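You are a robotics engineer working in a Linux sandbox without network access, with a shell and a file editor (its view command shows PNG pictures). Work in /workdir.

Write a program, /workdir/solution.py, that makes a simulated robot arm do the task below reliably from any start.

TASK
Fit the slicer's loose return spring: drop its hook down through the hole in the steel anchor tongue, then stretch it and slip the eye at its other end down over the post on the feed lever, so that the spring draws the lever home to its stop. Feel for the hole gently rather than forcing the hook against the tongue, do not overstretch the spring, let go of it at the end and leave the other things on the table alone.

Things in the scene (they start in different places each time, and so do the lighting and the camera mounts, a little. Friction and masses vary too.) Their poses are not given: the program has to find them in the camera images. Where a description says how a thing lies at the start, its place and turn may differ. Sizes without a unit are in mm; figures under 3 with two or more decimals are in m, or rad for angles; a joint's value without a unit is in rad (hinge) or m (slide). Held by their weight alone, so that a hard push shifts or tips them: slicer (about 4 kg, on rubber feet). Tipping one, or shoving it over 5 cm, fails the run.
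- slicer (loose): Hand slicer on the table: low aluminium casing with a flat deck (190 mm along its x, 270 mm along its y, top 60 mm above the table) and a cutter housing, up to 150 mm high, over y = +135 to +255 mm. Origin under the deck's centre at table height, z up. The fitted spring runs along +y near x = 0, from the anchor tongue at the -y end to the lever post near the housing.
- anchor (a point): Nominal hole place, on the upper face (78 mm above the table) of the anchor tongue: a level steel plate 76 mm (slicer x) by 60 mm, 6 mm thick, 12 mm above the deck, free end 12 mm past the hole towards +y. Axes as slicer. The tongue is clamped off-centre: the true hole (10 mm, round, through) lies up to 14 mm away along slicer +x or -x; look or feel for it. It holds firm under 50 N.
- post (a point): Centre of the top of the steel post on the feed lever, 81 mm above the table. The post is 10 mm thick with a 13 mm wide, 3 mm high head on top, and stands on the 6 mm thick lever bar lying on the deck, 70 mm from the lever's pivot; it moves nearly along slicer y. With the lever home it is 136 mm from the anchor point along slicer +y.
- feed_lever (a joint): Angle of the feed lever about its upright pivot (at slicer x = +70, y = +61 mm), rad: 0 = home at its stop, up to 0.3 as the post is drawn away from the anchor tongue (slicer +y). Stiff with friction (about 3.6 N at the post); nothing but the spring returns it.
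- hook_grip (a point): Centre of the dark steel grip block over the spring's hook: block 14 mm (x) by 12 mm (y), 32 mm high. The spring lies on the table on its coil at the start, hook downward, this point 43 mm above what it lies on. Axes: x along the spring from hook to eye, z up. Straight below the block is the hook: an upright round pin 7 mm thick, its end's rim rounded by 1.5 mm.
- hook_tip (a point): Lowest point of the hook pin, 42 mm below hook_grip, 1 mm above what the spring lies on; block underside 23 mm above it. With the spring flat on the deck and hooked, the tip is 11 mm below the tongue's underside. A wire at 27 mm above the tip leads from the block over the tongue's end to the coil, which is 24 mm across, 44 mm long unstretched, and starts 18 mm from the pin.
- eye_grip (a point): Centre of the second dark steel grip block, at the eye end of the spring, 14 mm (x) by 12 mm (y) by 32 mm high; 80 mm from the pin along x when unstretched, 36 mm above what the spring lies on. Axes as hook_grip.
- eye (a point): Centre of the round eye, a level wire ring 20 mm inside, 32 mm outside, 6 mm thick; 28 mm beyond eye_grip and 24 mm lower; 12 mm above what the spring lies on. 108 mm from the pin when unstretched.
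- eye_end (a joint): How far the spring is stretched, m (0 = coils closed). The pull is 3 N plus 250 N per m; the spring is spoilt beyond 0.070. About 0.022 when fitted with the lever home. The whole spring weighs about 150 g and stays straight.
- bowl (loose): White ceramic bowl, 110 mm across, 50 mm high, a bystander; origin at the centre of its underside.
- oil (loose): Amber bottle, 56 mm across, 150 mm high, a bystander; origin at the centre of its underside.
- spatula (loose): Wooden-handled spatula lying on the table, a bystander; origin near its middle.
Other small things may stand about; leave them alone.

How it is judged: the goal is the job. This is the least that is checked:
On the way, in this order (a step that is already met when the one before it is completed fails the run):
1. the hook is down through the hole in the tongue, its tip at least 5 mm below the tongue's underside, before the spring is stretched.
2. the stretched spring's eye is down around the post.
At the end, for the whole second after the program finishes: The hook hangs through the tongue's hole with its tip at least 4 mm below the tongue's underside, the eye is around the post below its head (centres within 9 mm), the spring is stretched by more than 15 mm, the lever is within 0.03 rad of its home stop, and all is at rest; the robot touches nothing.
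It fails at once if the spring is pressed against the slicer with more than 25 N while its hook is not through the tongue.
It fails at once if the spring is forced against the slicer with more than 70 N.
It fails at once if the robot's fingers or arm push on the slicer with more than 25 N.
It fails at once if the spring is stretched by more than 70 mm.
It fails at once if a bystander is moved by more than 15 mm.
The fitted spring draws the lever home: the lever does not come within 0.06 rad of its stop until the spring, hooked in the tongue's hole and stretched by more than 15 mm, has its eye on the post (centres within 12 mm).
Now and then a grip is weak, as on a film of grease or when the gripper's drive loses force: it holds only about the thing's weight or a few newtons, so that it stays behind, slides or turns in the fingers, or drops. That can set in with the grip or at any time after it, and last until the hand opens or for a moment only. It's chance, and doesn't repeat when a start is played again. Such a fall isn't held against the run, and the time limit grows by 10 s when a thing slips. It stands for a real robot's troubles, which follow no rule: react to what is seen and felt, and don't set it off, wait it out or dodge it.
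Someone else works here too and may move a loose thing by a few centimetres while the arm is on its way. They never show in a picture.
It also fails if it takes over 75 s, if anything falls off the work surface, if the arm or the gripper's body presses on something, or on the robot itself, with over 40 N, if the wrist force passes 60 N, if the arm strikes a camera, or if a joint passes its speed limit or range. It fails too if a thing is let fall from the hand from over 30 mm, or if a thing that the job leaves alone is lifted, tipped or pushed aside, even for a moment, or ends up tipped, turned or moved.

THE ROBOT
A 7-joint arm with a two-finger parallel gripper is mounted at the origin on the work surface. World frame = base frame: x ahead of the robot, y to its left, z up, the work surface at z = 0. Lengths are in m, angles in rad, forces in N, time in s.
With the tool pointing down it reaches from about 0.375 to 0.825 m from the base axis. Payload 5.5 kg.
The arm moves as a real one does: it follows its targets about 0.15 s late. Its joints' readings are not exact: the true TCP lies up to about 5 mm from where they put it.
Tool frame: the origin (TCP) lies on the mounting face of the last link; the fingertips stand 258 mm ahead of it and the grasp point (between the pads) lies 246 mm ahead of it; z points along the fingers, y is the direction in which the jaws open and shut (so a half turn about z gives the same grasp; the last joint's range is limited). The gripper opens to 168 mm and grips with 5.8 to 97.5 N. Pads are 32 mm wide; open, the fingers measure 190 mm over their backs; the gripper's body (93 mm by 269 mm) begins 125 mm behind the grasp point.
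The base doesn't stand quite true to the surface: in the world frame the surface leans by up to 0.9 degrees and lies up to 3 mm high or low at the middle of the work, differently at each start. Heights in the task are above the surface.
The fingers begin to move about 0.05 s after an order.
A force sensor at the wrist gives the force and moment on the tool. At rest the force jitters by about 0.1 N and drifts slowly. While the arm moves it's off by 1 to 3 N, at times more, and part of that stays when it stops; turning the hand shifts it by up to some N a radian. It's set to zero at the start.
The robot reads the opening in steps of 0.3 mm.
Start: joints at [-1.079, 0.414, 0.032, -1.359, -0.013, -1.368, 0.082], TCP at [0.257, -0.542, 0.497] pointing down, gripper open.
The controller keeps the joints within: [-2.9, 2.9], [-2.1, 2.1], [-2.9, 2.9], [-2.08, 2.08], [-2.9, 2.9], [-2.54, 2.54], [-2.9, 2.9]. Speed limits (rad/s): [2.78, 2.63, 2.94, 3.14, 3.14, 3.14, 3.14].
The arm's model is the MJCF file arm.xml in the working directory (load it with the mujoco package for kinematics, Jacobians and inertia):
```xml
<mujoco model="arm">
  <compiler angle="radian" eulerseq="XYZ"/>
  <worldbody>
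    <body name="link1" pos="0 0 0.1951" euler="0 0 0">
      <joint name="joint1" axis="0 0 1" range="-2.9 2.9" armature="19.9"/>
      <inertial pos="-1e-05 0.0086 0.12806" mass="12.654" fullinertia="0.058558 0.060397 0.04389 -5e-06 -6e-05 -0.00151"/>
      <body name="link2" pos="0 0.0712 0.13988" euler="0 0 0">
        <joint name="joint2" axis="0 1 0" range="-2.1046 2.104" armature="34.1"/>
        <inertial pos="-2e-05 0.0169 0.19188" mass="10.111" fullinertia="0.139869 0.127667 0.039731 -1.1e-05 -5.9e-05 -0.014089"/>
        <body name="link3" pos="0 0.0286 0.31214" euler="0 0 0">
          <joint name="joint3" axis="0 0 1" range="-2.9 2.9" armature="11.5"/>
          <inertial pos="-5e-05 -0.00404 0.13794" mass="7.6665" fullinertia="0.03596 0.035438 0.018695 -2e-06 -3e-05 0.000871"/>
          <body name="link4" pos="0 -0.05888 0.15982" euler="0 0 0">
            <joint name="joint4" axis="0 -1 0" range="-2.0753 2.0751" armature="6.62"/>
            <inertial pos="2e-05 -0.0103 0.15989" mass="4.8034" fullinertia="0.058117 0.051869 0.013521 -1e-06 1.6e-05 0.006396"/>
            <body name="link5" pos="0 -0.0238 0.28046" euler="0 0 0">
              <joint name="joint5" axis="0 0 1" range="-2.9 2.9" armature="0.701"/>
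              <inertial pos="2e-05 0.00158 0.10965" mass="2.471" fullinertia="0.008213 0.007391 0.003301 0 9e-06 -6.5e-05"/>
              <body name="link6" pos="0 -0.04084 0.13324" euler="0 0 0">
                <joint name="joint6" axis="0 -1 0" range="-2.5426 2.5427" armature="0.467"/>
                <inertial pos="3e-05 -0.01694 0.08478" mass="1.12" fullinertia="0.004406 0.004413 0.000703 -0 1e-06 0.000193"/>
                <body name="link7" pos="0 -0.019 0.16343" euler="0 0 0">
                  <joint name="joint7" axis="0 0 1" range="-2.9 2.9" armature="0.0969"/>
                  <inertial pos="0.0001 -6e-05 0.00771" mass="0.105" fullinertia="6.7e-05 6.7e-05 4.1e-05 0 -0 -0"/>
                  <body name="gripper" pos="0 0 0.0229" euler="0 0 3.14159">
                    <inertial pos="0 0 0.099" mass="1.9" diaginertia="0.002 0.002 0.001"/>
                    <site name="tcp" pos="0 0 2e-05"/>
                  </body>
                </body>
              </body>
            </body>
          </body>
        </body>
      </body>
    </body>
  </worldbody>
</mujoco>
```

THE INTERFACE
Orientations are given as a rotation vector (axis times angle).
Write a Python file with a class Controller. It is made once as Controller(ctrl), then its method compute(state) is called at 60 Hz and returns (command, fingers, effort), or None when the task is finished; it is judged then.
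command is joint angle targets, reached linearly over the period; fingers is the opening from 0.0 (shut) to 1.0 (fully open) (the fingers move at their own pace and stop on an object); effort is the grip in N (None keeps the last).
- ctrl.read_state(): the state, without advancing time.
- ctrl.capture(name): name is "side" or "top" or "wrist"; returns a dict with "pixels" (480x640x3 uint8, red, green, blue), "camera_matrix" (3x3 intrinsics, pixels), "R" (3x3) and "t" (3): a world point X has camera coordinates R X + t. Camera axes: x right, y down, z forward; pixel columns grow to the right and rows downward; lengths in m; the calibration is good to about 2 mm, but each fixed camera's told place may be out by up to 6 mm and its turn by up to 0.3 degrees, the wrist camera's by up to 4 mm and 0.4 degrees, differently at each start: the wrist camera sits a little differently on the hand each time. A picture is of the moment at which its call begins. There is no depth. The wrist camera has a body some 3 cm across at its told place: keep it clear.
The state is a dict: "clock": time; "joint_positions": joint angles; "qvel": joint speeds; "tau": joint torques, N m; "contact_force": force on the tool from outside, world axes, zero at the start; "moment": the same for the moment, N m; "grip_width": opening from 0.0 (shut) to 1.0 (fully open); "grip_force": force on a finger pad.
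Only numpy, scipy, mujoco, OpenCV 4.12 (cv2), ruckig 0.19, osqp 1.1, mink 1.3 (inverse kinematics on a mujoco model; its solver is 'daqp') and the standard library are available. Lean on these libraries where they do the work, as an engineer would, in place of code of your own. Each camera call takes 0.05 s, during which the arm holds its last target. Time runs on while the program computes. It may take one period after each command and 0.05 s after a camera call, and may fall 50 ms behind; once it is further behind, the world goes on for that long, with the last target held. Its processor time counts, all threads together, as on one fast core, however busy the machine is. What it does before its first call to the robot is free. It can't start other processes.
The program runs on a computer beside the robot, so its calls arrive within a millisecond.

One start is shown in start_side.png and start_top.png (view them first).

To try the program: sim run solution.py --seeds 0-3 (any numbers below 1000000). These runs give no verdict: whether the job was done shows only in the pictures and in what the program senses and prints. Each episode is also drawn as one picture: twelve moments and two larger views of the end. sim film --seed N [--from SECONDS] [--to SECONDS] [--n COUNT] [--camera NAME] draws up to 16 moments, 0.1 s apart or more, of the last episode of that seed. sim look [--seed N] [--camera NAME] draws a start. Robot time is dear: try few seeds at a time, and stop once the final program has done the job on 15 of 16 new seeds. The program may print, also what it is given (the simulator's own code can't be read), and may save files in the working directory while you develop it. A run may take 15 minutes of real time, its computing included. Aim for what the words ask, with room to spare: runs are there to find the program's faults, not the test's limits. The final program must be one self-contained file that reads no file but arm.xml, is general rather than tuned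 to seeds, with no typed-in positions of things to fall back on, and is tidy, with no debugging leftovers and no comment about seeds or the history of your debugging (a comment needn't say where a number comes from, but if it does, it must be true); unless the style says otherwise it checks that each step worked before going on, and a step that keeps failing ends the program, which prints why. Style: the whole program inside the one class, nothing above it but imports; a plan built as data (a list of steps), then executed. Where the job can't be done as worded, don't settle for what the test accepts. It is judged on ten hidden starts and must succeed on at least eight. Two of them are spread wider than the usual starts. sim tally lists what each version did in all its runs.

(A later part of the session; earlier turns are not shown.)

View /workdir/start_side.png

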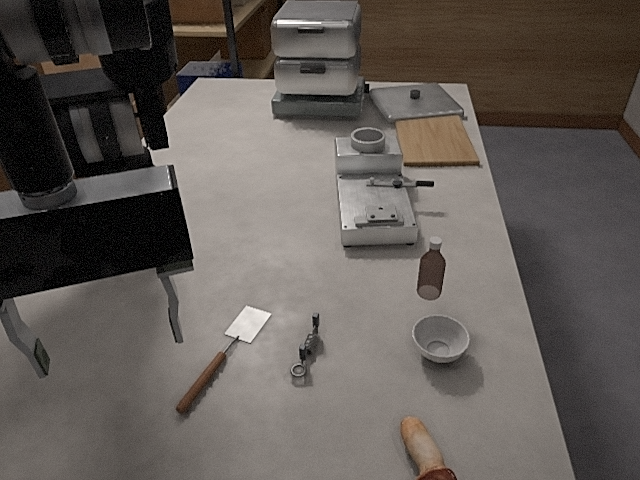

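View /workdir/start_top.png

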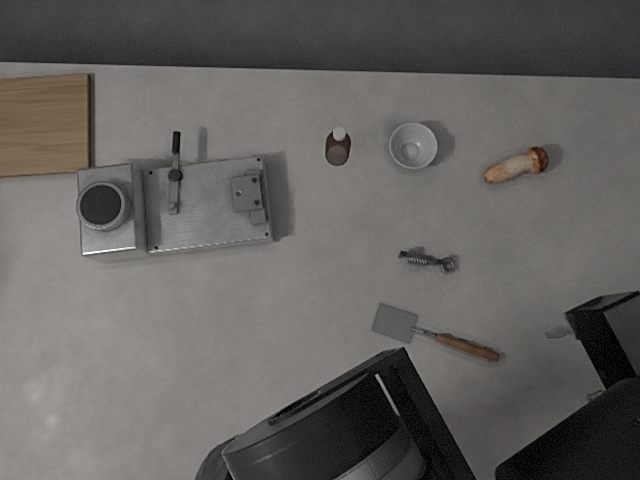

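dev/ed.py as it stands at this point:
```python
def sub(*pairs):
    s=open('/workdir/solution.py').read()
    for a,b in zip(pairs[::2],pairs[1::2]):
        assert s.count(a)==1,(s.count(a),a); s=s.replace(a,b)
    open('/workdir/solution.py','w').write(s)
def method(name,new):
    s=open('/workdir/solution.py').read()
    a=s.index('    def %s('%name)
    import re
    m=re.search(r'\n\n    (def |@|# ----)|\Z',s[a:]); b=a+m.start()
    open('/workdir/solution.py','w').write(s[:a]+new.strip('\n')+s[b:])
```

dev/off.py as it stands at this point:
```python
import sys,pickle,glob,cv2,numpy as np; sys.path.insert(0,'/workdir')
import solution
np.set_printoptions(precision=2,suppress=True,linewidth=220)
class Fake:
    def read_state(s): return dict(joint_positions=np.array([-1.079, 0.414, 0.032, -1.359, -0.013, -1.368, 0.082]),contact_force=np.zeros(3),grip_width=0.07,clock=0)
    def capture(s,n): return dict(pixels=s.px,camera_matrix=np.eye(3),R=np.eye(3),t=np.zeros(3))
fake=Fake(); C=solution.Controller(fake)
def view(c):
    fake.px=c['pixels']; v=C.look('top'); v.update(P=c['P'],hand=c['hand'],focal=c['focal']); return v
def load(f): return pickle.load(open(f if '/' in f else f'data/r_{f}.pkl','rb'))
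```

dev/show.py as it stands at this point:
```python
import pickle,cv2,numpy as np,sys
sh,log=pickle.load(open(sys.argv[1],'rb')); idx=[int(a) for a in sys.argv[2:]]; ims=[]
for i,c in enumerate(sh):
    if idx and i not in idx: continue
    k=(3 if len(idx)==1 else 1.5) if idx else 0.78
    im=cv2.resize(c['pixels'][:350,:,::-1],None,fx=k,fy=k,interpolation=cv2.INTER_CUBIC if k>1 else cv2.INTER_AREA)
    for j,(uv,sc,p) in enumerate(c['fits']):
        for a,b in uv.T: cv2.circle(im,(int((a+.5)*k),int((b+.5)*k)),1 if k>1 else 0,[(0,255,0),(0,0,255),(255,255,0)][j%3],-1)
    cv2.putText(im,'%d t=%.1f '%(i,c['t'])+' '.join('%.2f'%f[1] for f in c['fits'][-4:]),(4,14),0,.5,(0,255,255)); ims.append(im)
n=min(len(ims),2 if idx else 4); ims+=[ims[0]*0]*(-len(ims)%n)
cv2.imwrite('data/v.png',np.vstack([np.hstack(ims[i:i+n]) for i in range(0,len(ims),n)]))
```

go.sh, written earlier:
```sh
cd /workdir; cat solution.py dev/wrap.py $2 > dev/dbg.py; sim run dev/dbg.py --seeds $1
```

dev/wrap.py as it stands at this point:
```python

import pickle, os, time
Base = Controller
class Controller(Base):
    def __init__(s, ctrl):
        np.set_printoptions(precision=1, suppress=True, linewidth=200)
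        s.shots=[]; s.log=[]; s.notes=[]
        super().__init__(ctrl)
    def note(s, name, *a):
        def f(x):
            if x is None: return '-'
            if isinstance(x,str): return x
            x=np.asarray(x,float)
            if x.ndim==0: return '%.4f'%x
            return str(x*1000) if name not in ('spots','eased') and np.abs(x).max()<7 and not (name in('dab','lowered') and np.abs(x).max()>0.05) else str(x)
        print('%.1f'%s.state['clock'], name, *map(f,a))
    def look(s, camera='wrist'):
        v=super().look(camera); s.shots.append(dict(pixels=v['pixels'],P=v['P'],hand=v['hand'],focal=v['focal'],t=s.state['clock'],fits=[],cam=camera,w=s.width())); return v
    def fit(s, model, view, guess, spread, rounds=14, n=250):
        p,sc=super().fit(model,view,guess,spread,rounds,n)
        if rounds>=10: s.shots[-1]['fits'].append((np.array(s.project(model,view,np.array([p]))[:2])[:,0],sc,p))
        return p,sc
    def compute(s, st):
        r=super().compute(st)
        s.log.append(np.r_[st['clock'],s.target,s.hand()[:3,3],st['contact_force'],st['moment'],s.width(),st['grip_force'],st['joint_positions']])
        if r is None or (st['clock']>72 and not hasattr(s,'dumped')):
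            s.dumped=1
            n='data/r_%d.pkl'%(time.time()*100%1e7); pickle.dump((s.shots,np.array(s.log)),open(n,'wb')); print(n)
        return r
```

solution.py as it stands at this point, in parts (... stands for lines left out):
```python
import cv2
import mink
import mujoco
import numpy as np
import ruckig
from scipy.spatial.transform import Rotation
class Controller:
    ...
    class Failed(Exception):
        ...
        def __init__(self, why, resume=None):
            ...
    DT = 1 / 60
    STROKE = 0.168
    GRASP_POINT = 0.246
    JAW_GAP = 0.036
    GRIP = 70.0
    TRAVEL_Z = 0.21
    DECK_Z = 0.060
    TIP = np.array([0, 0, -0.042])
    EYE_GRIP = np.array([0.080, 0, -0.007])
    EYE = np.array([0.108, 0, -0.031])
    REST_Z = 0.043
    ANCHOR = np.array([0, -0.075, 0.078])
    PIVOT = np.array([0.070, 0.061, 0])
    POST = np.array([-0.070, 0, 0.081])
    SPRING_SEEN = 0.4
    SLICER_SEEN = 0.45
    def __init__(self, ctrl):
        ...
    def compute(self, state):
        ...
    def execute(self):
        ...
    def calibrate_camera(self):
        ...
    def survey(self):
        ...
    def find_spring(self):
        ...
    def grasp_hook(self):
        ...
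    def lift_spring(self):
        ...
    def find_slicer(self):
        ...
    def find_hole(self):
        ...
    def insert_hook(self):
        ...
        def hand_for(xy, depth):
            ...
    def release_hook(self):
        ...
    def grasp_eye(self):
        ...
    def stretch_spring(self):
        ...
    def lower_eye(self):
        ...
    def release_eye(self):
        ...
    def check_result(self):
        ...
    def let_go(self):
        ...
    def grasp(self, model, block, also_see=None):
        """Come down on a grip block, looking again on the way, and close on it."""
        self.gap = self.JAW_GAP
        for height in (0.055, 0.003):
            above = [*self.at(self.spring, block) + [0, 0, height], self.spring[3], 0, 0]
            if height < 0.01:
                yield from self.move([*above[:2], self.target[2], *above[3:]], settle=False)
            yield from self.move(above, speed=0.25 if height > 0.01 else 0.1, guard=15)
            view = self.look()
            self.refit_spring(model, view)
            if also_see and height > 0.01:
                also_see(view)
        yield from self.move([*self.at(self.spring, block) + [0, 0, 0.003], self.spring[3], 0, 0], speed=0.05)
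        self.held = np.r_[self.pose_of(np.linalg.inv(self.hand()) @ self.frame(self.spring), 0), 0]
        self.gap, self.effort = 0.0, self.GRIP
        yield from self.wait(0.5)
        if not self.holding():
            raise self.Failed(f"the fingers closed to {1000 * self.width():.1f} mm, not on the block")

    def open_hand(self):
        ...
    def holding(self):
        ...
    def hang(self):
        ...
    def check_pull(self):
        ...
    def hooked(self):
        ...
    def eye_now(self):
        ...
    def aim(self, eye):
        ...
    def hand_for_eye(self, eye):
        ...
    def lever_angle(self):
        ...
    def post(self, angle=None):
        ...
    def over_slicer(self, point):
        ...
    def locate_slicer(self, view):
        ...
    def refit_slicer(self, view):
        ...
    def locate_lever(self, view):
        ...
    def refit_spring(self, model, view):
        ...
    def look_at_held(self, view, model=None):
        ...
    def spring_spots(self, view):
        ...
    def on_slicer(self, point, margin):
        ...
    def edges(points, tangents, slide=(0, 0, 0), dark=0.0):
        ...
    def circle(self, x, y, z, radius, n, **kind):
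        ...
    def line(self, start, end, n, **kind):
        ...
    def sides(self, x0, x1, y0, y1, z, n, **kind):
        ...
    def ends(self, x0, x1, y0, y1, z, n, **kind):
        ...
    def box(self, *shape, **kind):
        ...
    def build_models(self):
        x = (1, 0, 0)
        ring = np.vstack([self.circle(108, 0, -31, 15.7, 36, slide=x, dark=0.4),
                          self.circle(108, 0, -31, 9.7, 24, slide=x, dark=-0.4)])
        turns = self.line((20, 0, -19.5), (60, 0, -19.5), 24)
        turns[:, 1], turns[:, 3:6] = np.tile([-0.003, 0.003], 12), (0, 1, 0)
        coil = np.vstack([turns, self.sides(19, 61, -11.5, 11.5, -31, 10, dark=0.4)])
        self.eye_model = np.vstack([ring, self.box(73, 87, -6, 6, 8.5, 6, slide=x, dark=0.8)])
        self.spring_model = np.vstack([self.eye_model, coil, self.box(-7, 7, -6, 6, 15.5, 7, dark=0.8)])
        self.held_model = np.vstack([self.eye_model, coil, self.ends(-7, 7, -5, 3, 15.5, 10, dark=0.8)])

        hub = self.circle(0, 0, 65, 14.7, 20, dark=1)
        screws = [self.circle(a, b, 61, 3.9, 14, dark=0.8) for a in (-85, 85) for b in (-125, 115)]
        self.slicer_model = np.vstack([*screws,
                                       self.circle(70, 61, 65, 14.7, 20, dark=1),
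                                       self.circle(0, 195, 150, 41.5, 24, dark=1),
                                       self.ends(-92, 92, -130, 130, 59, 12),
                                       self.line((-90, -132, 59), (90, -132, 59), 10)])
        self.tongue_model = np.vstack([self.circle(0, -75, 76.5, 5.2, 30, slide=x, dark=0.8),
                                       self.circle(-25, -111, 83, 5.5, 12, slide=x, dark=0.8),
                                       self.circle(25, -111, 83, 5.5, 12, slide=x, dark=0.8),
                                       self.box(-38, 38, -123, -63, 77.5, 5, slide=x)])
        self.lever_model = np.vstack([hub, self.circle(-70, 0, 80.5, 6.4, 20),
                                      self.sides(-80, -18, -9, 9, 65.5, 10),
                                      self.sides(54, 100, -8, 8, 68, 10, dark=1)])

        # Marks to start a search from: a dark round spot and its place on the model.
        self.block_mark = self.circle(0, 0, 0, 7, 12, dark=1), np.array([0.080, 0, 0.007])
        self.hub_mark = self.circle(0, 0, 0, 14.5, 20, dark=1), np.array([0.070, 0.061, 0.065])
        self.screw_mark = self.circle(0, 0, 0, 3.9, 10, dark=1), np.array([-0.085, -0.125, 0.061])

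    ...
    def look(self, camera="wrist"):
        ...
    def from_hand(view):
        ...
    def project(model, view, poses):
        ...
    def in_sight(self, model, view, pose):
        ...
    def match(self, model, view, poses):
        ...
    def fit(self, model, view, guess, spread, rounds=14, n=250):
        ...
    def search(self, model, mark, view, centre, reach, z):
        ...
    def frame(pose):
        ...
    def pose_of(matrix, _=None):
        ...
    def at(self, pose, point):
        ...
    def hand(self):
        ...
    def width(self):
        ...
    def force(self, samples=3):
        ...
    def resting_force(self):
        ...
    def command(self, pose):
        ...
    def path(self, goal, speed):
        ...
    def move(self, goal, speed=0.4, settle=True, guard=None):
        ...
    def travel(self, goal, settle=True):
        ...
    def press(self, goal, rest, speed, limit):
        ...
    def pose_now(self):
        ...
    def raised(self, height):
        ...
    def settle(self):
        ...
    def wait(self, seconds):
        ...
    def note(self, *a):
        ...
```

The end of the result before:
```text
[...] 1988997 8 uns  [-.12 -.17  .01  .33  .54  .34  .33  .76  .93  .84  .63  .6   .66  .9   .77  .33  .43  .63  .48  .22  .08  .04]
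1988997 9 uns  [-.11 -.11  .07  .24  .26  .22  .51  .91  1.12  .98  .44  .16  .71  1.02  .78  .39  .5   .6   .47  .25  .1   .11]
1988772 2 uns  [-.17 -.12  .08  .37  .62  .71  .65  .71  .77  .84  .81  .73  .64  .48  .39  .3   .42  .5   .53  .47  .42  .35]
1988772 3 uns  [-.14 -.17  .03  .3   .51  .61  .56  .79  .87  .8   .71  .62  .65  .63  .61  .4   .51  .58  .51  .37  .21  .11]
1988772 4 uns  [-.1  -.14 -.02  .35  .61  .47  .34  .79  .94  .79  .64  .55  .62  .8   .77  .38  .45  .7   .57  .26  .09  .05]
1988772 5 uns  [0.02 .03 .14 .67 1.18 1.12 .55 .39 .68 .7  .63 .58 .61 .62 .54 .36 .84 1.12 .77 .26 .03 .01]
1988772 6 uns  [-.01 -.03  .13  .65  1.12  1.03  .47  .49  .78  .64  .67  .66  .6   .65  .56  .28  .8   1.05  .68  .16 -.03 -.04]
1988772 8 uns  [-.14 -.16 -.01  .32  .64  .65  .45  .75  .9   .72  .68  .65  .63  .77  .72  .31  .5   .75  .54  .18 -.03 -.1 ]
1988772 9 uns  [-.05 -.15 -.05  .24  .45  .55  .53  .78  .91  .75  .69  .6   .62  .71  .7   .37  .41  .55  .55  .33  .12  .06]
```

```bash
cd /workdir; python - <<'E'
import sys; sys.path.insert(0,'dev')
from ed import *
sub("""        ring = np.vstack([self.circle(108, 0, -31, 15.7, 36, slide=x, dark=0.4),
                          self.circle(108, 0, -31, 9.7, 24, slide=x, dark=-0.4)])
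""","""        ring = np.vstack([self.circle(108, 0, -31, radius, 20, slide=x, dark=dark)
                          for radius, dark in ((9.5, -1), (11.4, 1), (14.2, -1), (16.0, 1))])
""")
E
cat > dev/multi.py <<'E'
    def execute(s):
        yield from s.calibrate_camera(); yield from s.survey(); yield from s.find_spring()
        sp=s.spring.copy()
        for dx,dy,dyaw in ((0,0.09,0),(0,-0.09,0),(-0.07,0,0),(0.05,0,0),(0.05,-0.07,1.5)):
            yield from s.move([*s.at(sp,(dx,dy,0))[:2],0.17 if dyaw==0 else 0.18,sp[3]+dyaw,0,0]); yield from s.wait(.2); s.look()
        for p in ((0.08,-0.14,0.18),(-0.08,-0.14,0.18),(0,-0.2,0.17),(0.11,0.0,0.18),(-0.03,0.0,0.18),(0.04,-0.04,0.18)):
            yield from s.move(s.over_slicer(p)); yield from s.wait(.2); s.look()
        s.spots=[sp]; yield from s.find_spring(); yield from s.grasp_hook(); yield from s.lift_spring()
        for e in (20,10,5.8):
            s.effort=e; yield from s.wait(1); s.look_at_held(s.look())
        for g in (0.0118,0.012,0.0122,0.0124):
            s.gap=g; yield from s.wait(.6); s.look(); print(s.width(),s.state['grip_force'])
        yield from s.open_hand(); yield from s.wait(1); s.look()
E
bash dev/go.sh 5 dev/multi.py
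```

```text
seed 5: ran (34.65 s, 1.58 s of it while the program computed)
  peaks (forces smoothed over 0.04 s; joint_speed as a share of its limit): {'wrist_N': 4.45, 'joint_speed': 0.57}
  printed:
    0.0 pads [ 3.7 -2.  -3.1 -3.8  0.   0.   0. ] 1.6488
    0.1 top slicer [ 537.2   41.9   -1.2 -134.6    0.     0.     0. ] 1.2374
    0.1 spots [ 0.5 -0.2  0.  -0.7  0.   0.   0. ] [1.  0.7 0.6 0.5]
    2.4 spring [ 511.8 -152.7   33.7 -648.    -2.3    0.8    0. ] 0.7700
    20.6 spring [ 511.6 -153.    33.8 -644.8    1.1   -4.1    0. ] 0.7700
    22.3 spring [ 511.7 -152.5   34.4 -645.3    0.8   -3.3    0. ] 0.8947
    23.5 spring [ 511.7 -152.4   35.  -645.7   -4.9   -0.     0. ] 0.8476
    25.7 held [-0.1 -0.1 -2.8  0.3 -4.  -2.5  0. ] 1.0302
    26.9 held [-0.1 -0.1 -2.9  1.2 -4.7 -3.9  0. ] 1.0229
    28.0 held [-0.2 -0.2 -2.9  2.1 -5.7 -4.6  0. ] 1.0228
    29.2 held [ -2.4  -0.6 -10.9   4.8 366.1  -5.2   0. ] 0.8154
    0.01206297709923664 5.799882486462593
    0.01206297709923664 0.0
    0.01206297709923664 0.0
    0.01234351145038168 0.0
    data/r_1997249.pkl
seed 5 drawn, picture: /workdir/pics/film_11_5.png
1 run
```

```bash
cd /workdir; cat > dev/t3.py <<'E'
from off import *
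sh,_=load('1997249'); V=[view(c) for c in sh]
m0=C.match
C.match=lambda m,v,p: sum(m0(m,w,p) for w in v)/len(v) if isinstance(v,list) else m0(m,v,p)
def rel(ref,model,views,sp=0.002):
    best=max((C.fit(model,views,ref,[sp,sp,2*sp,0,0,0,0]) for _ in range(4)),key=lambda f:f[1]); return (C.frame(ref)[:3,:3].T@(best[0][:3]-ref[:3]))*1000,round(best[1],2)
sp=sh[2]['fits'][0][2].copy(); vs=V[2:8]
sp,sc=C.fit(C.spring_model,vs,sp,[.002,.002,.004,.02,.02,.02,0]); print(sp*1000,sc)
print('ring',rel(sp,C.eye_model[:80],vs)); print('eyeblk',rel(sp,C.box(73,87,-6,6,8.5,6,dark=.8),vs)); print('hookblk',rel(sp,C.box(-7,7,-6,6,15.5,6,dark=.8),vs))
for v in vs: print(C.fit(C.spring_model,v,sp,[.002,.002,.004,.02,.02,.02,0])[0]*1000)
vs=V[8:14]; C.slicer=np.array([.5372,.0419,-.0012,-.1346,0,0,0]); C.locate_slicer(vs[0]); sl=C.slicer
sl,sc=C.fit(np.vstack([C.slicer_model,C.tongue_model]),vs,sl,[.002,.002,.004,.01,.01,.01,.001]); print(sl*1000,sc)
for a in (-85,85):
  for b in (-125,115): print('screw',a,b,rel(sl,C.circle(a,b,61,3.9,14,dark=1),vs[:3] if b<0 else vs[3:]))
x=(1,0,0)
print('hole',rel(sl,C.circle(0,-75,76.5,5.2,30,slide=x,dark=1),vs[:3]))
for a in (-25,25): print('bolt',rel(sl,C.circle(a,-111,83,5.5,22,slide=x,dark=1),vs[:3]))
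print('plate',rel(sl,C.box(-38,38,-123,-63,77.5,15,slide=x),vs[:3]))
print('hub',rel(sl,C.circle(70,61,65,14.7,30,dark=1),vs[3:]))
C.slicer=sl; C.locate_lever(vs[5]); lv=C.lever; print(lv*1000,C.at(sl,C.PIVOT)*1000)
print('head',rel(lv,C.circle(-70,0,80.5,6.4,30),vs[3:]))
print('bar',rel(lv,C.sides(-80,-18,-9,9,65.5,20),vs[3:],0.001))
print('handle',rel(lv,C.sides(54,100,-8,8,68,20,dark=1),vs[3:]))
for v in vs: C.slicer=sl.copy(); C.refit_slicer(v); print(C.slicer*1000)
E
python dev/t3.py; python dev/show.py data/r_1997249.pkl 3 5 20 21 24 25
```

View /workdir/data/v.png

```text
[ 511.75 -152.32   38.66 -645.02    9.15    0.16    0.  ] 0.607444703578949
ring (array([-0.62,  0.1 ,  3.41]), 0.52)
eyeblk (array([ 0.09, -0.26, -2.36]), 1.01)
hookblk (array([ 0.2 ,  0.05, -2.55]), 1.13)
[ 511.9  -152.73   35.56 -647.71    5.18   -0.18    0.  ]
[ 510.88 -152.74   35.31 -647.09    4.62  -22.23    0.  ]
[ 512.45 -152.23   34.8  -643.31    5.79   20.27    0.  ]
[ 511.56 -153.05   34.91 -649.46    0.46   -2.61    0.  ]
[ 511.7  -152.07   34.25 -644.55   17.13    0.99    0.  ]
[ 512.34 -151.74   36.48 -642.27    9.86    2.07    0.  ]
[ 535.2    46.13   -0.14 -129.3     1.89   14.06  -12.27] 0.5202061533927917
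screw -85 -125 (array([0.17, 0.37, 0.57]), 1.39)
screw -85 115 (array([0.05, 0.24, 0.44]), 1.38)
screw 85 -125 (array([ 0.34, -0.06, -0.55]), 1.41)
screw 85 115 (array([-0.1 , -0.16, -0.23]), 1.38)
hole (array([0.05, 0.94, 1.63]), 1.21)
bolt (array([ 0.12, -0.92, -2.52]), 1.21)
bolt (array([ 0.26, -1.04, -3.34]), 1.22)
plate (array([ 0.06,  0.07, -1.09]), 0.75)
hub (array([ 0.42, -0.34,  1.86]), 0.79)
[ 612.48   97.88    0.59 -289.15    1.89   14.06    0.  ] [612.49  97.58   0.59]
head (array([-0.32, -0.74,  1.15]), 0.68)
bar (array([ 0.43, -1.39,  9.81]), 0.82)
handle (array([-0.44, -0.24,  0.78]), 1.34)
[ 535.84   46.76    0.53 -131.62    0.89   11.84  -12.34]
[ 534.99   45.48   -0.51 -129.69    4.7    15.01  -12.8 ]
[ 535.7    46.89    1.13 -129.4     4.15   18.97  -12.52]
[ 534.82   47.15   -0.26 -130.31    8.16   17.54  -12.22]
[ 534.08   45.33    0.38 -133.26    9.2    15.81  -12.19]
[ 535.09   46.49   -0.37 -133.63   -1.15   19.43  -13.29]
```

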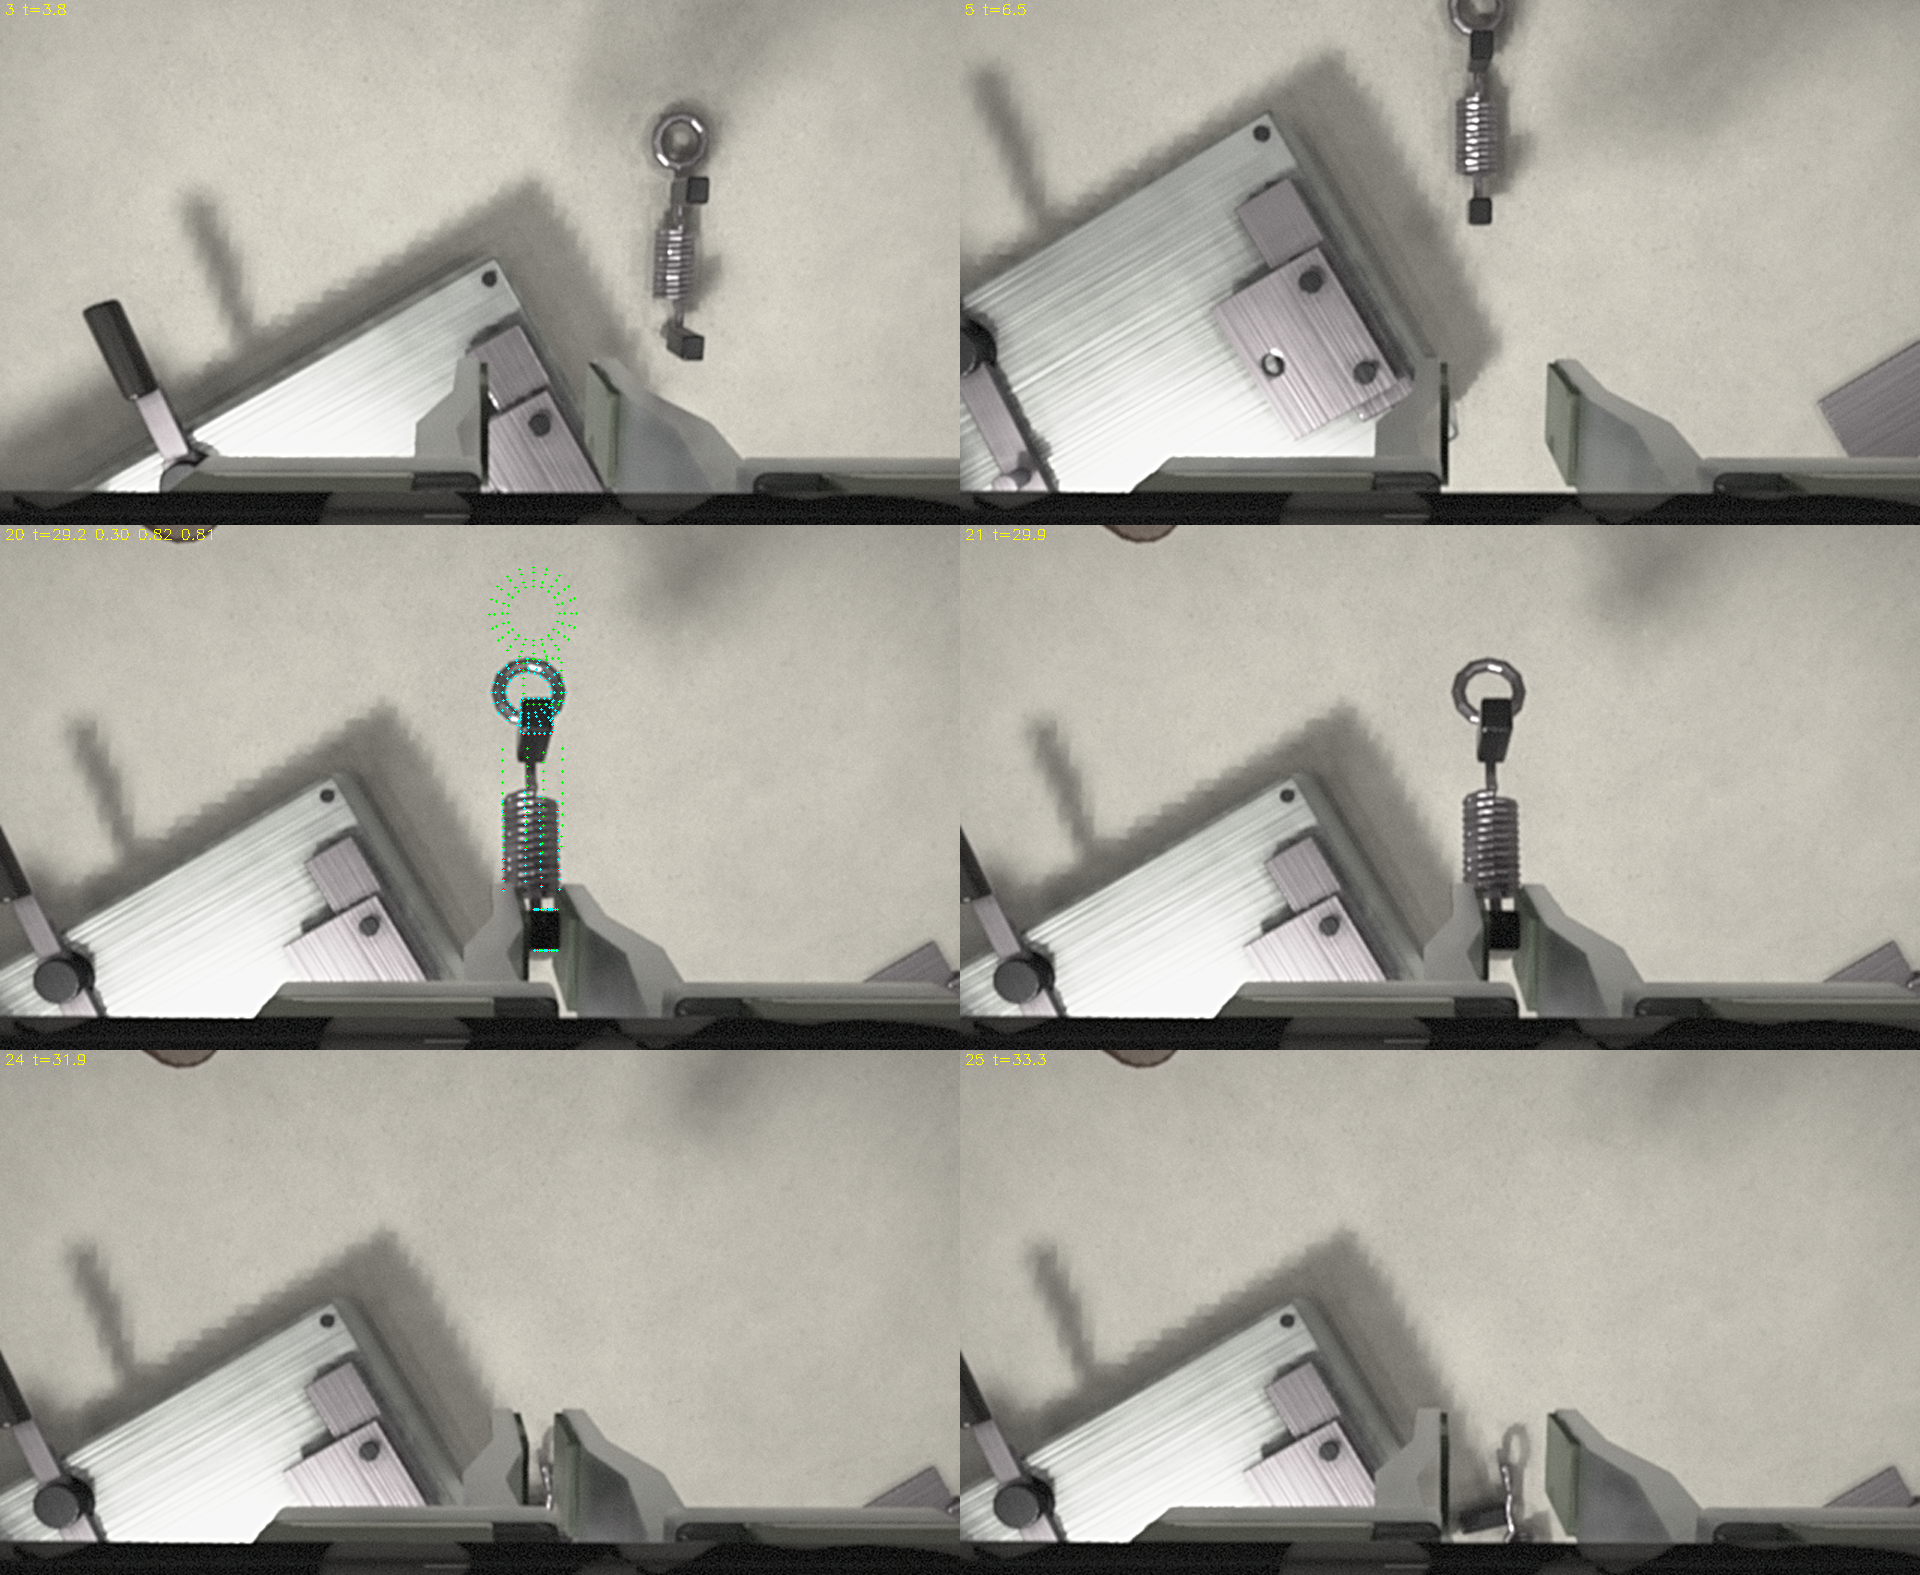

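```bash
cd /workdir; python - <<'E'
import sys; sys.path.insert(0,'dev')
from ed import *
sub("""self.circle(108, 0, -31, radius, 20, slide=x, dark=dark)
                          for radius, dark in ((9.5, -1), (11.4, 1), (14.2, -1), (16.0, 1))])""",
"""self.circle(108, 0, z, radius, 20, slide=x, dark=dark) for z, radius, dark in
                          ((-31, 9.5, -1), (-29, 11.3, 1), (-29, 14.1, -1), (-31, 16.0, 1))])""",
"-6, 6, 8.5, 6, slide=x, dark=0.8","-6, 6, 5, 7, slide=x, dark=1",
"-6, 6, 15.5, 7, dark=0.8","-6, 6, 12, 8, dark=1","-5, 3, 15.5, 10, dark=0.8","-5, 3, 12, 10, dark=1",
"np.array([0.080, 0, 0.007])","np.array([0.080, 0, 0.005])",
"0, -75, 76.5, 5.2","0, -75, 77.5, 5.2","-25, -111, 83","-25, -112, 80.3","(25, -111, 83","(25, -112, 80.3",
"self.circle(0, 0, 65, 14.7","self.circle(0, 0, 67, 14.7","self.circle(70, 61, 65, 14.7","self.circle(70, 61, 67, 14.7","0.061, 0.065]","0.061, 0.067]",
"for height in (0.055, 0.003)","for height in (0.055, 0)","self.at(self.spring, block) + [0, 0, 0.003]","self.at(self.spring, block)")
E
python - <<'E'
import sys; sys.path.insert(0,'dev')
from off import *
for f in ('1981372','1988964'):
    _,L=load(f); m=(L[:,0]>6.2)&(L[:,0]<9.5); g=L[m]; print(f,g[:,17].min(),g[g[:,17]<60][:,[0,3,16,17]].T)
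E
cat > dev/basin.py <<'E'
    def execute(s):
        yield from s.calibrate_camera(); yield from s.survey(); yield from s.find_spring()
        for deg in (25,37,48):
            yield from s.grasp_hook(); yield from s.move(s.raised(0.04)); s.look_at_held(s.look())
            p=s.target.copy(); p[5]=np.radians(deg); p[2]+=0.005; yield from s.move(p)
            rest=yield from s.resting_force()
            yield from s.move(s.raised(-0.035),speed=.05); 
            push=yield from s.press(s.raised(-0.025),rest,0.008,2.5)
            print(deg,'axis z',(s.hand()@s.frame(s.held)@[0.04,0,-0.031,1])[2]-s.spring[2]+.043,push)
            s.look(); s.gap=0.075; yield from s.wait(1); s.look()
            yield from s.move(s.target+np.r_[s.hand()[:3,2]*0.06,0,0,0],speed=.1)
            s.spots=[s.spring]; yield from s.find_spring()
E
sed -i 's/^        r=super().compute(st)/        try: r=super().compute(st)\n        except s.Failed as e: print("FAILED",e); r=None/' dev/wrap.py
bash dev/go.sh 6 dev/basin.py
```

```text
1981372 13.391307592391968 [[ 7.47  7.48  7.5   7.52]
 [ 0.21  0.21  0.21  0.21]
 [ 0.01  0.01  0.01  0.01]
 [52.51 29.58 17.7  13.39]]
1988964 33.14052164554596 [[ 6.22  6.23  6.25  6.27  6.28  6.3   6.32  6.33  6.35  6.37  6.38  6.4   6.42  6.43  6.45  6.47  6.48  6.5   6.52  6.53  6.55]
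 [ 0.04  0.04  0.04  0.04  0.04  0.04  0.04  0.04  0.04  0.04  0.05  0.05  0.05  0.05  0.06  0.06  0.06  0.07  0.07  0.08  0.08]
 [ 0.01  0.01  0.01  0.01  0.01  0.01  0.01  0.01  0.01  0.01  0.01  0.01  0.01  0.01  0.01  0.01  0.01  0.01  0.01  0.01  0.01]
 [33.85 33.48 33.31 33.22 33.18 33.16 33.15 33.15 33.14 33.14 33.14 33.14 33.14 33.14 33.14 33.14 33.14 33.14 33.14 33.14 33.14]]
seed 6: ran (31.01 s, 1.99 s of it while the program computed)
  peaks (forces smoothed over 0.04 s; joint_speed as a share of its limit): {'wrist_N': 7.36, 'joint_speed': 0.39}
  printed:
    0.0 pads [ 0.3 -2.   1.2  2.5  0.   0.   0. ] 1.6538
    0.1 top slicer [508.1 170.1   2.1 -77.9   0.    0.    0. ] 1.1934
    0.1 spots [ 0.5 -0.2  0.   0.1  0.   0.   0. ] [1.1 0.8 0.6 0.5]
    2.2 spring [ 476.4 -231.3   39.1   86.6    8.5    7.2    0. ] 0.7888
    3.9 spring [ 476.6 -231.6   40.8   86.9    9.5   14.5    0. ] 0.8723
    5.2 spring [ 476.7 -231.7   42.6   88.1   14.    14.5    0. ] 0.7657
    7.0 held [-0.   0.   1.6 -1.3 16.2  6.8  0. ] 1.0229
    25 axis z 0.016167593922686616 [-1.  -1.1  7. ]
    15.2 spring [ 480.1 -235.8   39.5  531.5    8.5   18.8    0. ] 0.8190
    17.2 spring [ 480.3 -236.    42.3  535.7   11.    11.     0. ] 0.9080
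    18.5 spring [ 480.6 -236.1   43.   535.8   12.     9.3    0. ] 0.8220
    20.3 held [ 0.3  0.1  0.8 -0.8  9.8  7.6  0. ] 1.0329
    37 axis z 0.0167756395101742 [ 0.4 -1.3  5.9]
    29.5 spring [  589.9  -183.3    31.6 -2647.7    -3.3     4.1     0. ] 0.2681
    FAILED the spring is not where it was expected
    data/r_2016868.pkl
seed 6 drawn, picture: /workdir/pics/film_12_6.png
1 run
```

```bash
cd /workdir; python dev/show.py data/r_2016868.pkl 6 7 12 13 14 8
```

View /workdir/data/v.png

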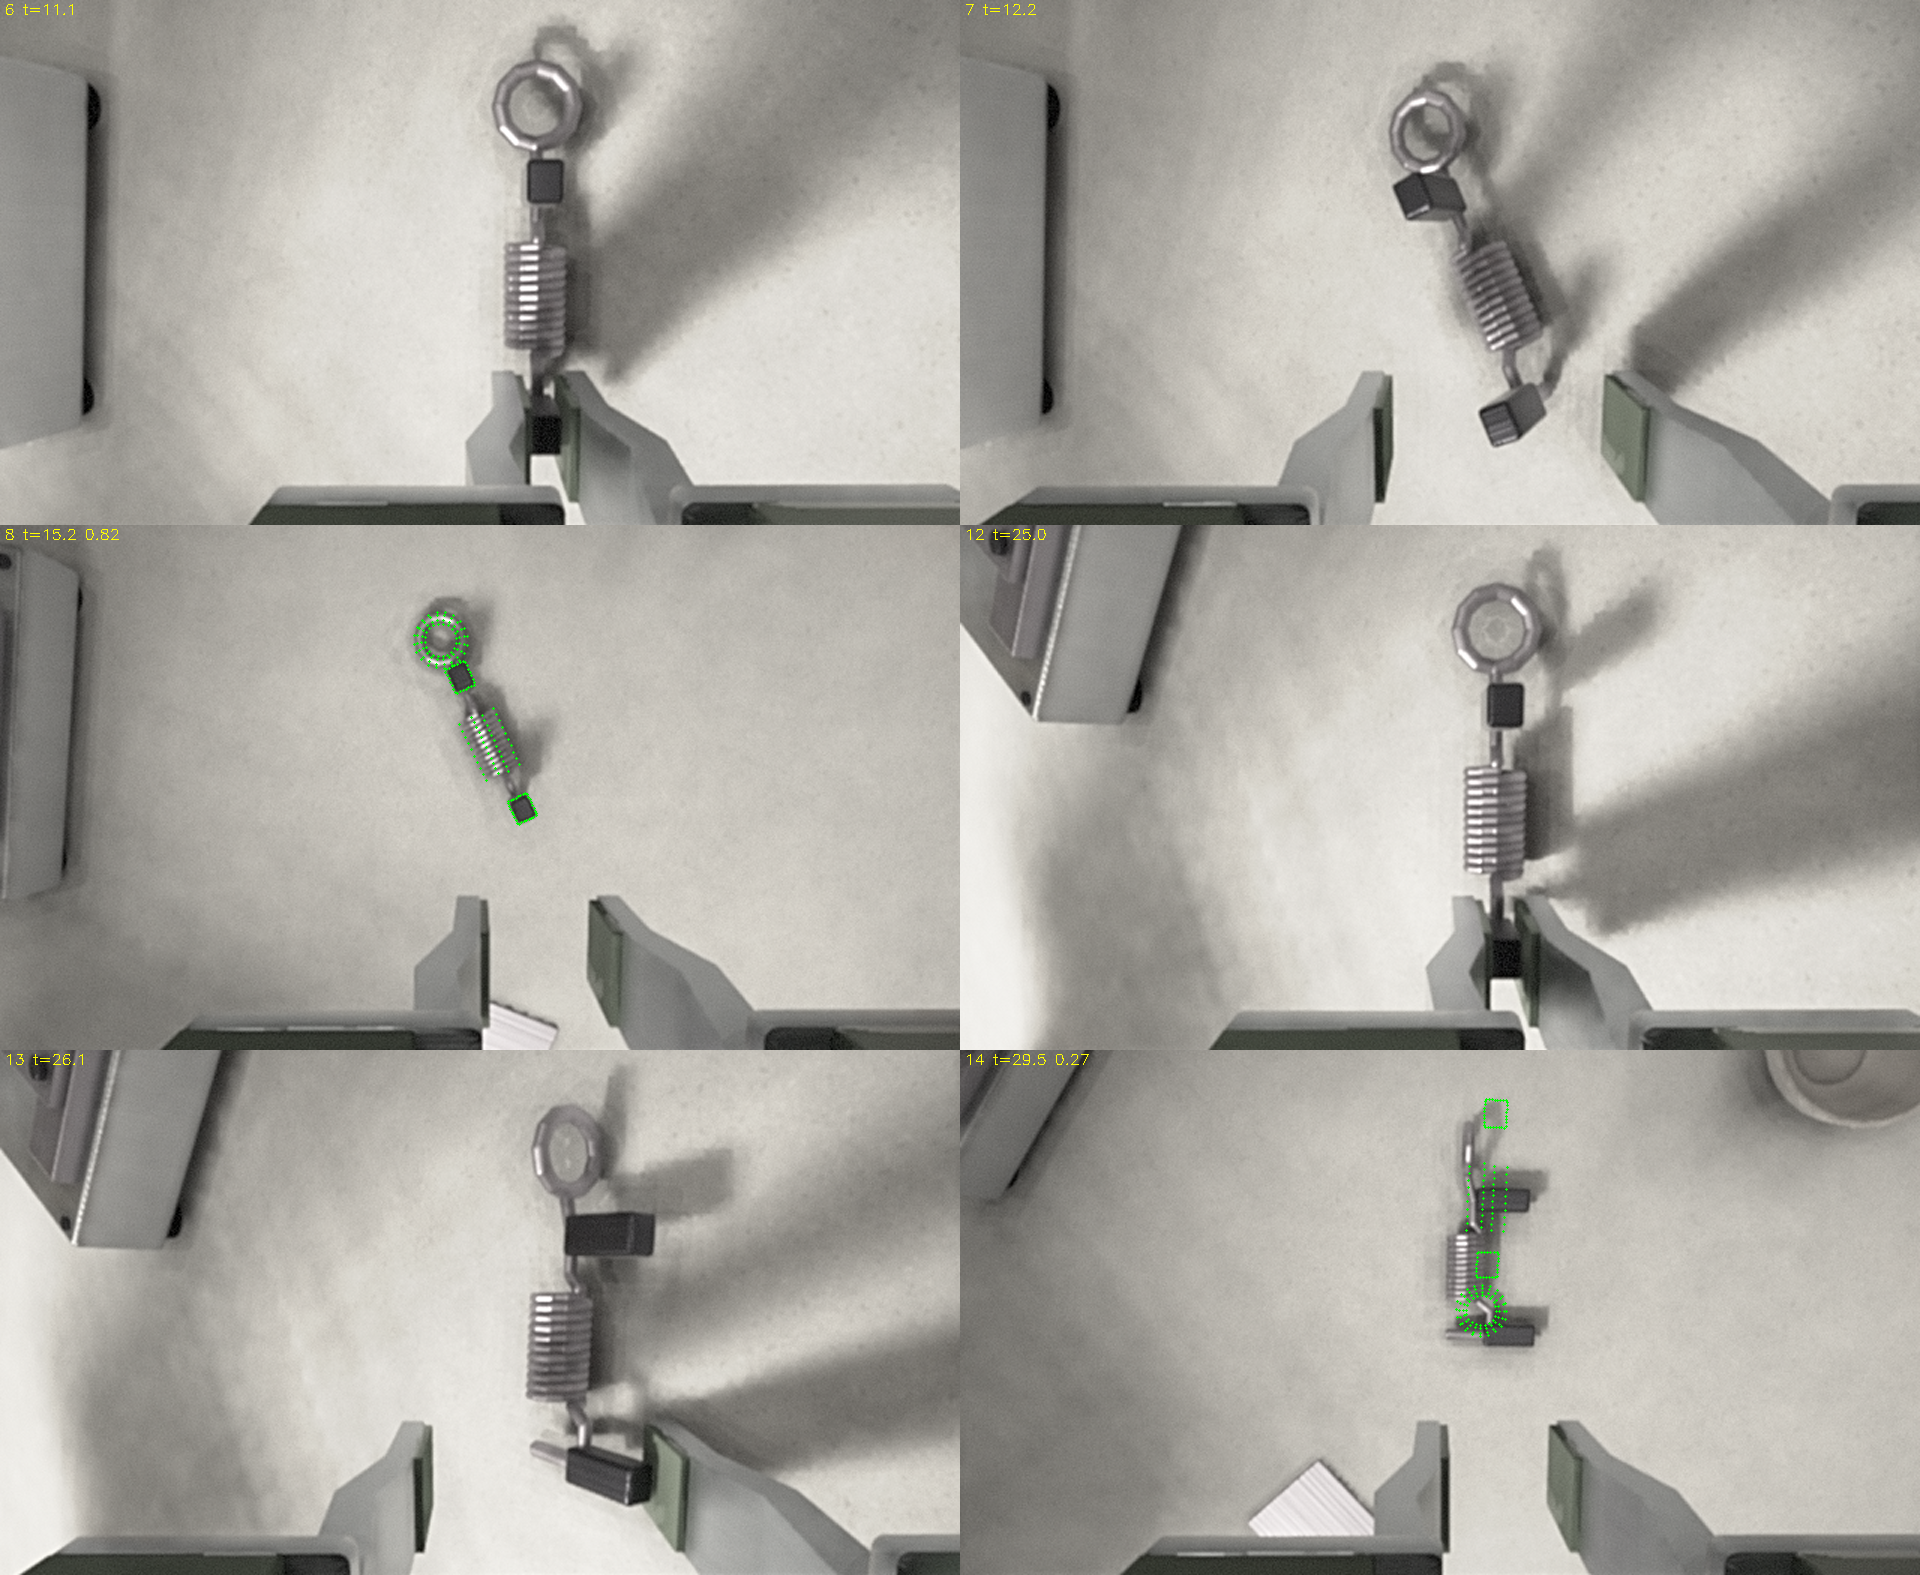

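```bash
cd /workdir; cat > dev/t4.py <<'E'
from off import *
np.set_printoptions(precision=3)
sh,L=load('1988772')
for t in (2.3,4.3,5.6,9.4,15.2,20): 
    r=L[np.searchsorted(L[:,0],t)]; print(r[1:10],r[18:])
print(C.pose_of(sh[4]['hand']))
def ik(pose):
    for p in C.path(pose,.4): C.command(p)
    for i in range(10): C.command(p)
    C.state['joint_positions']=C.config.q; h=C.hand(); e=np.linalg.inv(C.frame(pose))@h
    return np.linalg.norm(e[:3,3])*1000,C.pose_of(e)[3:],C.config.q
for z in (0.04,0.1,0.21):
  for r in (0.46,0.42,0.38,0.35,0.32): print(z,r,*ik([r,0,z,1.5,0,0]))
for y in (2.5,2.8,3.0,3.14): print(y,*ik([.5,0,.04,y,0,0]))
for r in (.75,.8,.85): print(r,*ik([r,0,.21,0,0,0]))
E
python dev/t4.py
```

```text
[ 0.334 -0.25   0.21   0.363  0.     0.     0.334 -0.251  0.211] [-0.545  0.073  0.005 -1.901 -0.001 -1.166 -0.9  ]
[ 0.349 -0.211  0.087  0.388 -0.     0.     0.349 -0.211  0.087] [-0.238  0.272 -0.231 -2.036  0.083 -0.843 -0.903]
[ 0.349 -0.212  0.034  0.391  0.    -0.     0.349 -0.211  0.034] [-0.126  0.427 -0.38  -2.035  0.234 -0.721 -1.044]
[ 0.463 -0.021  0.21   1.621  0.    -0.     0.463 -0.023  0.21 ] [ 0.038  0.167  0.008 -1.796 -0.003 -1.179 -1.573]
[0.407 0.026 0.103 1.539 0.032 0.003 0.407 0.026 0.103] [ 0.344  0.231 -0.16  -2.036  0.007 -0.889 -1.356]
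[ 0.393  0.099  0.095  1.505  0.    -0.     0.394  0.1    0.095] [ 0.555  0.253 -0.228 -2.035  0.075 -0.859 -1.222]
[ 0.349 -0.211  0.034  0.392  0.002  0.001]
0.04 0.46 3.4267837641979395e-05 [-0.  0. -0.] [ 0.091  0.378  0.003 -2.008 -0.001 -0.755 -1.406]
0.04 0.42 0.0328357766284239 [-0. -0.  0.] [ 0.321  0.39  -0.263 -2.035  0.148 -0.734 -1.534]
0.04 0.38 0.08381486357099627 [-0. -0.  0.] [ 0.629  0.485 -0.634 -2.035  0.418 -0.749 -1.762]
0.04 0.35 0.14779215647268645 [-0. -0.  0.] [ 0.837  0.649 -0.942 -2.035  0.723 -0.83  -2.032]
0.04 0.32 1.9246670771265102 [-0.    -0.     0.001] [ 0.903  1.218 -1.46  -2.035  1.295 -1.322 -2.578]
0.1 0.46 0.00030554956379843005 [ 0.  0. -0.] [ 0.109  0.29  -0.019 -1.947  0.007 -0.905 -1.414]
0.1 0.42 0.008953885162511215 [-0. -0.  0.] [ 0.156  0.227 -0.062 -2.035  0.018 -0.88  -1.416]
0.1 0.38 0.07050713717088639 [-0. -0.  0.] [ 0.523  0.271 -0.461 -2.035  0.156 -0.869 -1.525]
0.1 0.35 0.12863027657576673 [-0. -0.  0.] [ 0.814  0.359 -0.788 -2.035  0.33  -0.875 -1.658]
0.1 0.32 0.20142247522900383 [-0. -0.  0.] [ 1.038  0.576 -1.141 -2.035  0.653 -0.954 -1.949]
0.21 0.46 3.52881205930642e-05 [0. 0. 0.] [ 0.095  0.162 -0.003 -1.802  0.    -1.178 -1.407]
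0.21 0.42 5.367327747358941e-06 [0. 0. 0.] [ 0.102  0.08  -0.    -1.896  0.    -1.166 -1.398]
0.21 0.38 5.448875264196e-06 [-0.  0.  0.] [ 0.113 -0.004 -0.    -1.984 -0.    -1.162 -1.387]
0.21 0.35 0.010470155861761867 [-0. -0.  0.] [ 0.18  -0.058 -0.054 -2.035 -0.003 -1.164 -1.373]
0.21 0.32 0.08408880009549509 [-0. -0.  0.] [ 0.556 -0.069 -0.376 -2.035 -0.027 -1.17  -1.309]
2.5 5.676264353645667e-05 [-0.  0.  0.] [ 0.082  0.442  0.004 -1.903 -0.003 -0.797 -2.412]
2.8 0.0009858580207762345 [-0.  0.  0.] [ 0.049  0.432  0.047 -1.916 -0.027 -0.795 -2.69 ]
3.0 0.0030351256618240956 [-0.  0.  0.] [-0.014  0.415  0.125 -1.939 -0.071 -0.792 -2.85 ]
3.14 0.019204389049611765 [-0.  0.  0.] [-0.234  0.371  0.398 -2.017 -0.199 -0.791 -2.86 ]
0.75 6.59165130440833e-05 [0. 0. 0.] [ 0.058  0.792 -0.003 -0.837  0.002 -1.512  0.056]
0.8 4.338138529845941e-05 [-0. -0. -0.] [ 0.053  0.96   0.002 -0.521 -0.001 -1.66   0.054]
0.85 2.670250275095666 [-0.    -0.002  0.   ] [-0.144  1.067  1.138 -0.308 -1.013 -1.925  0.153]
```

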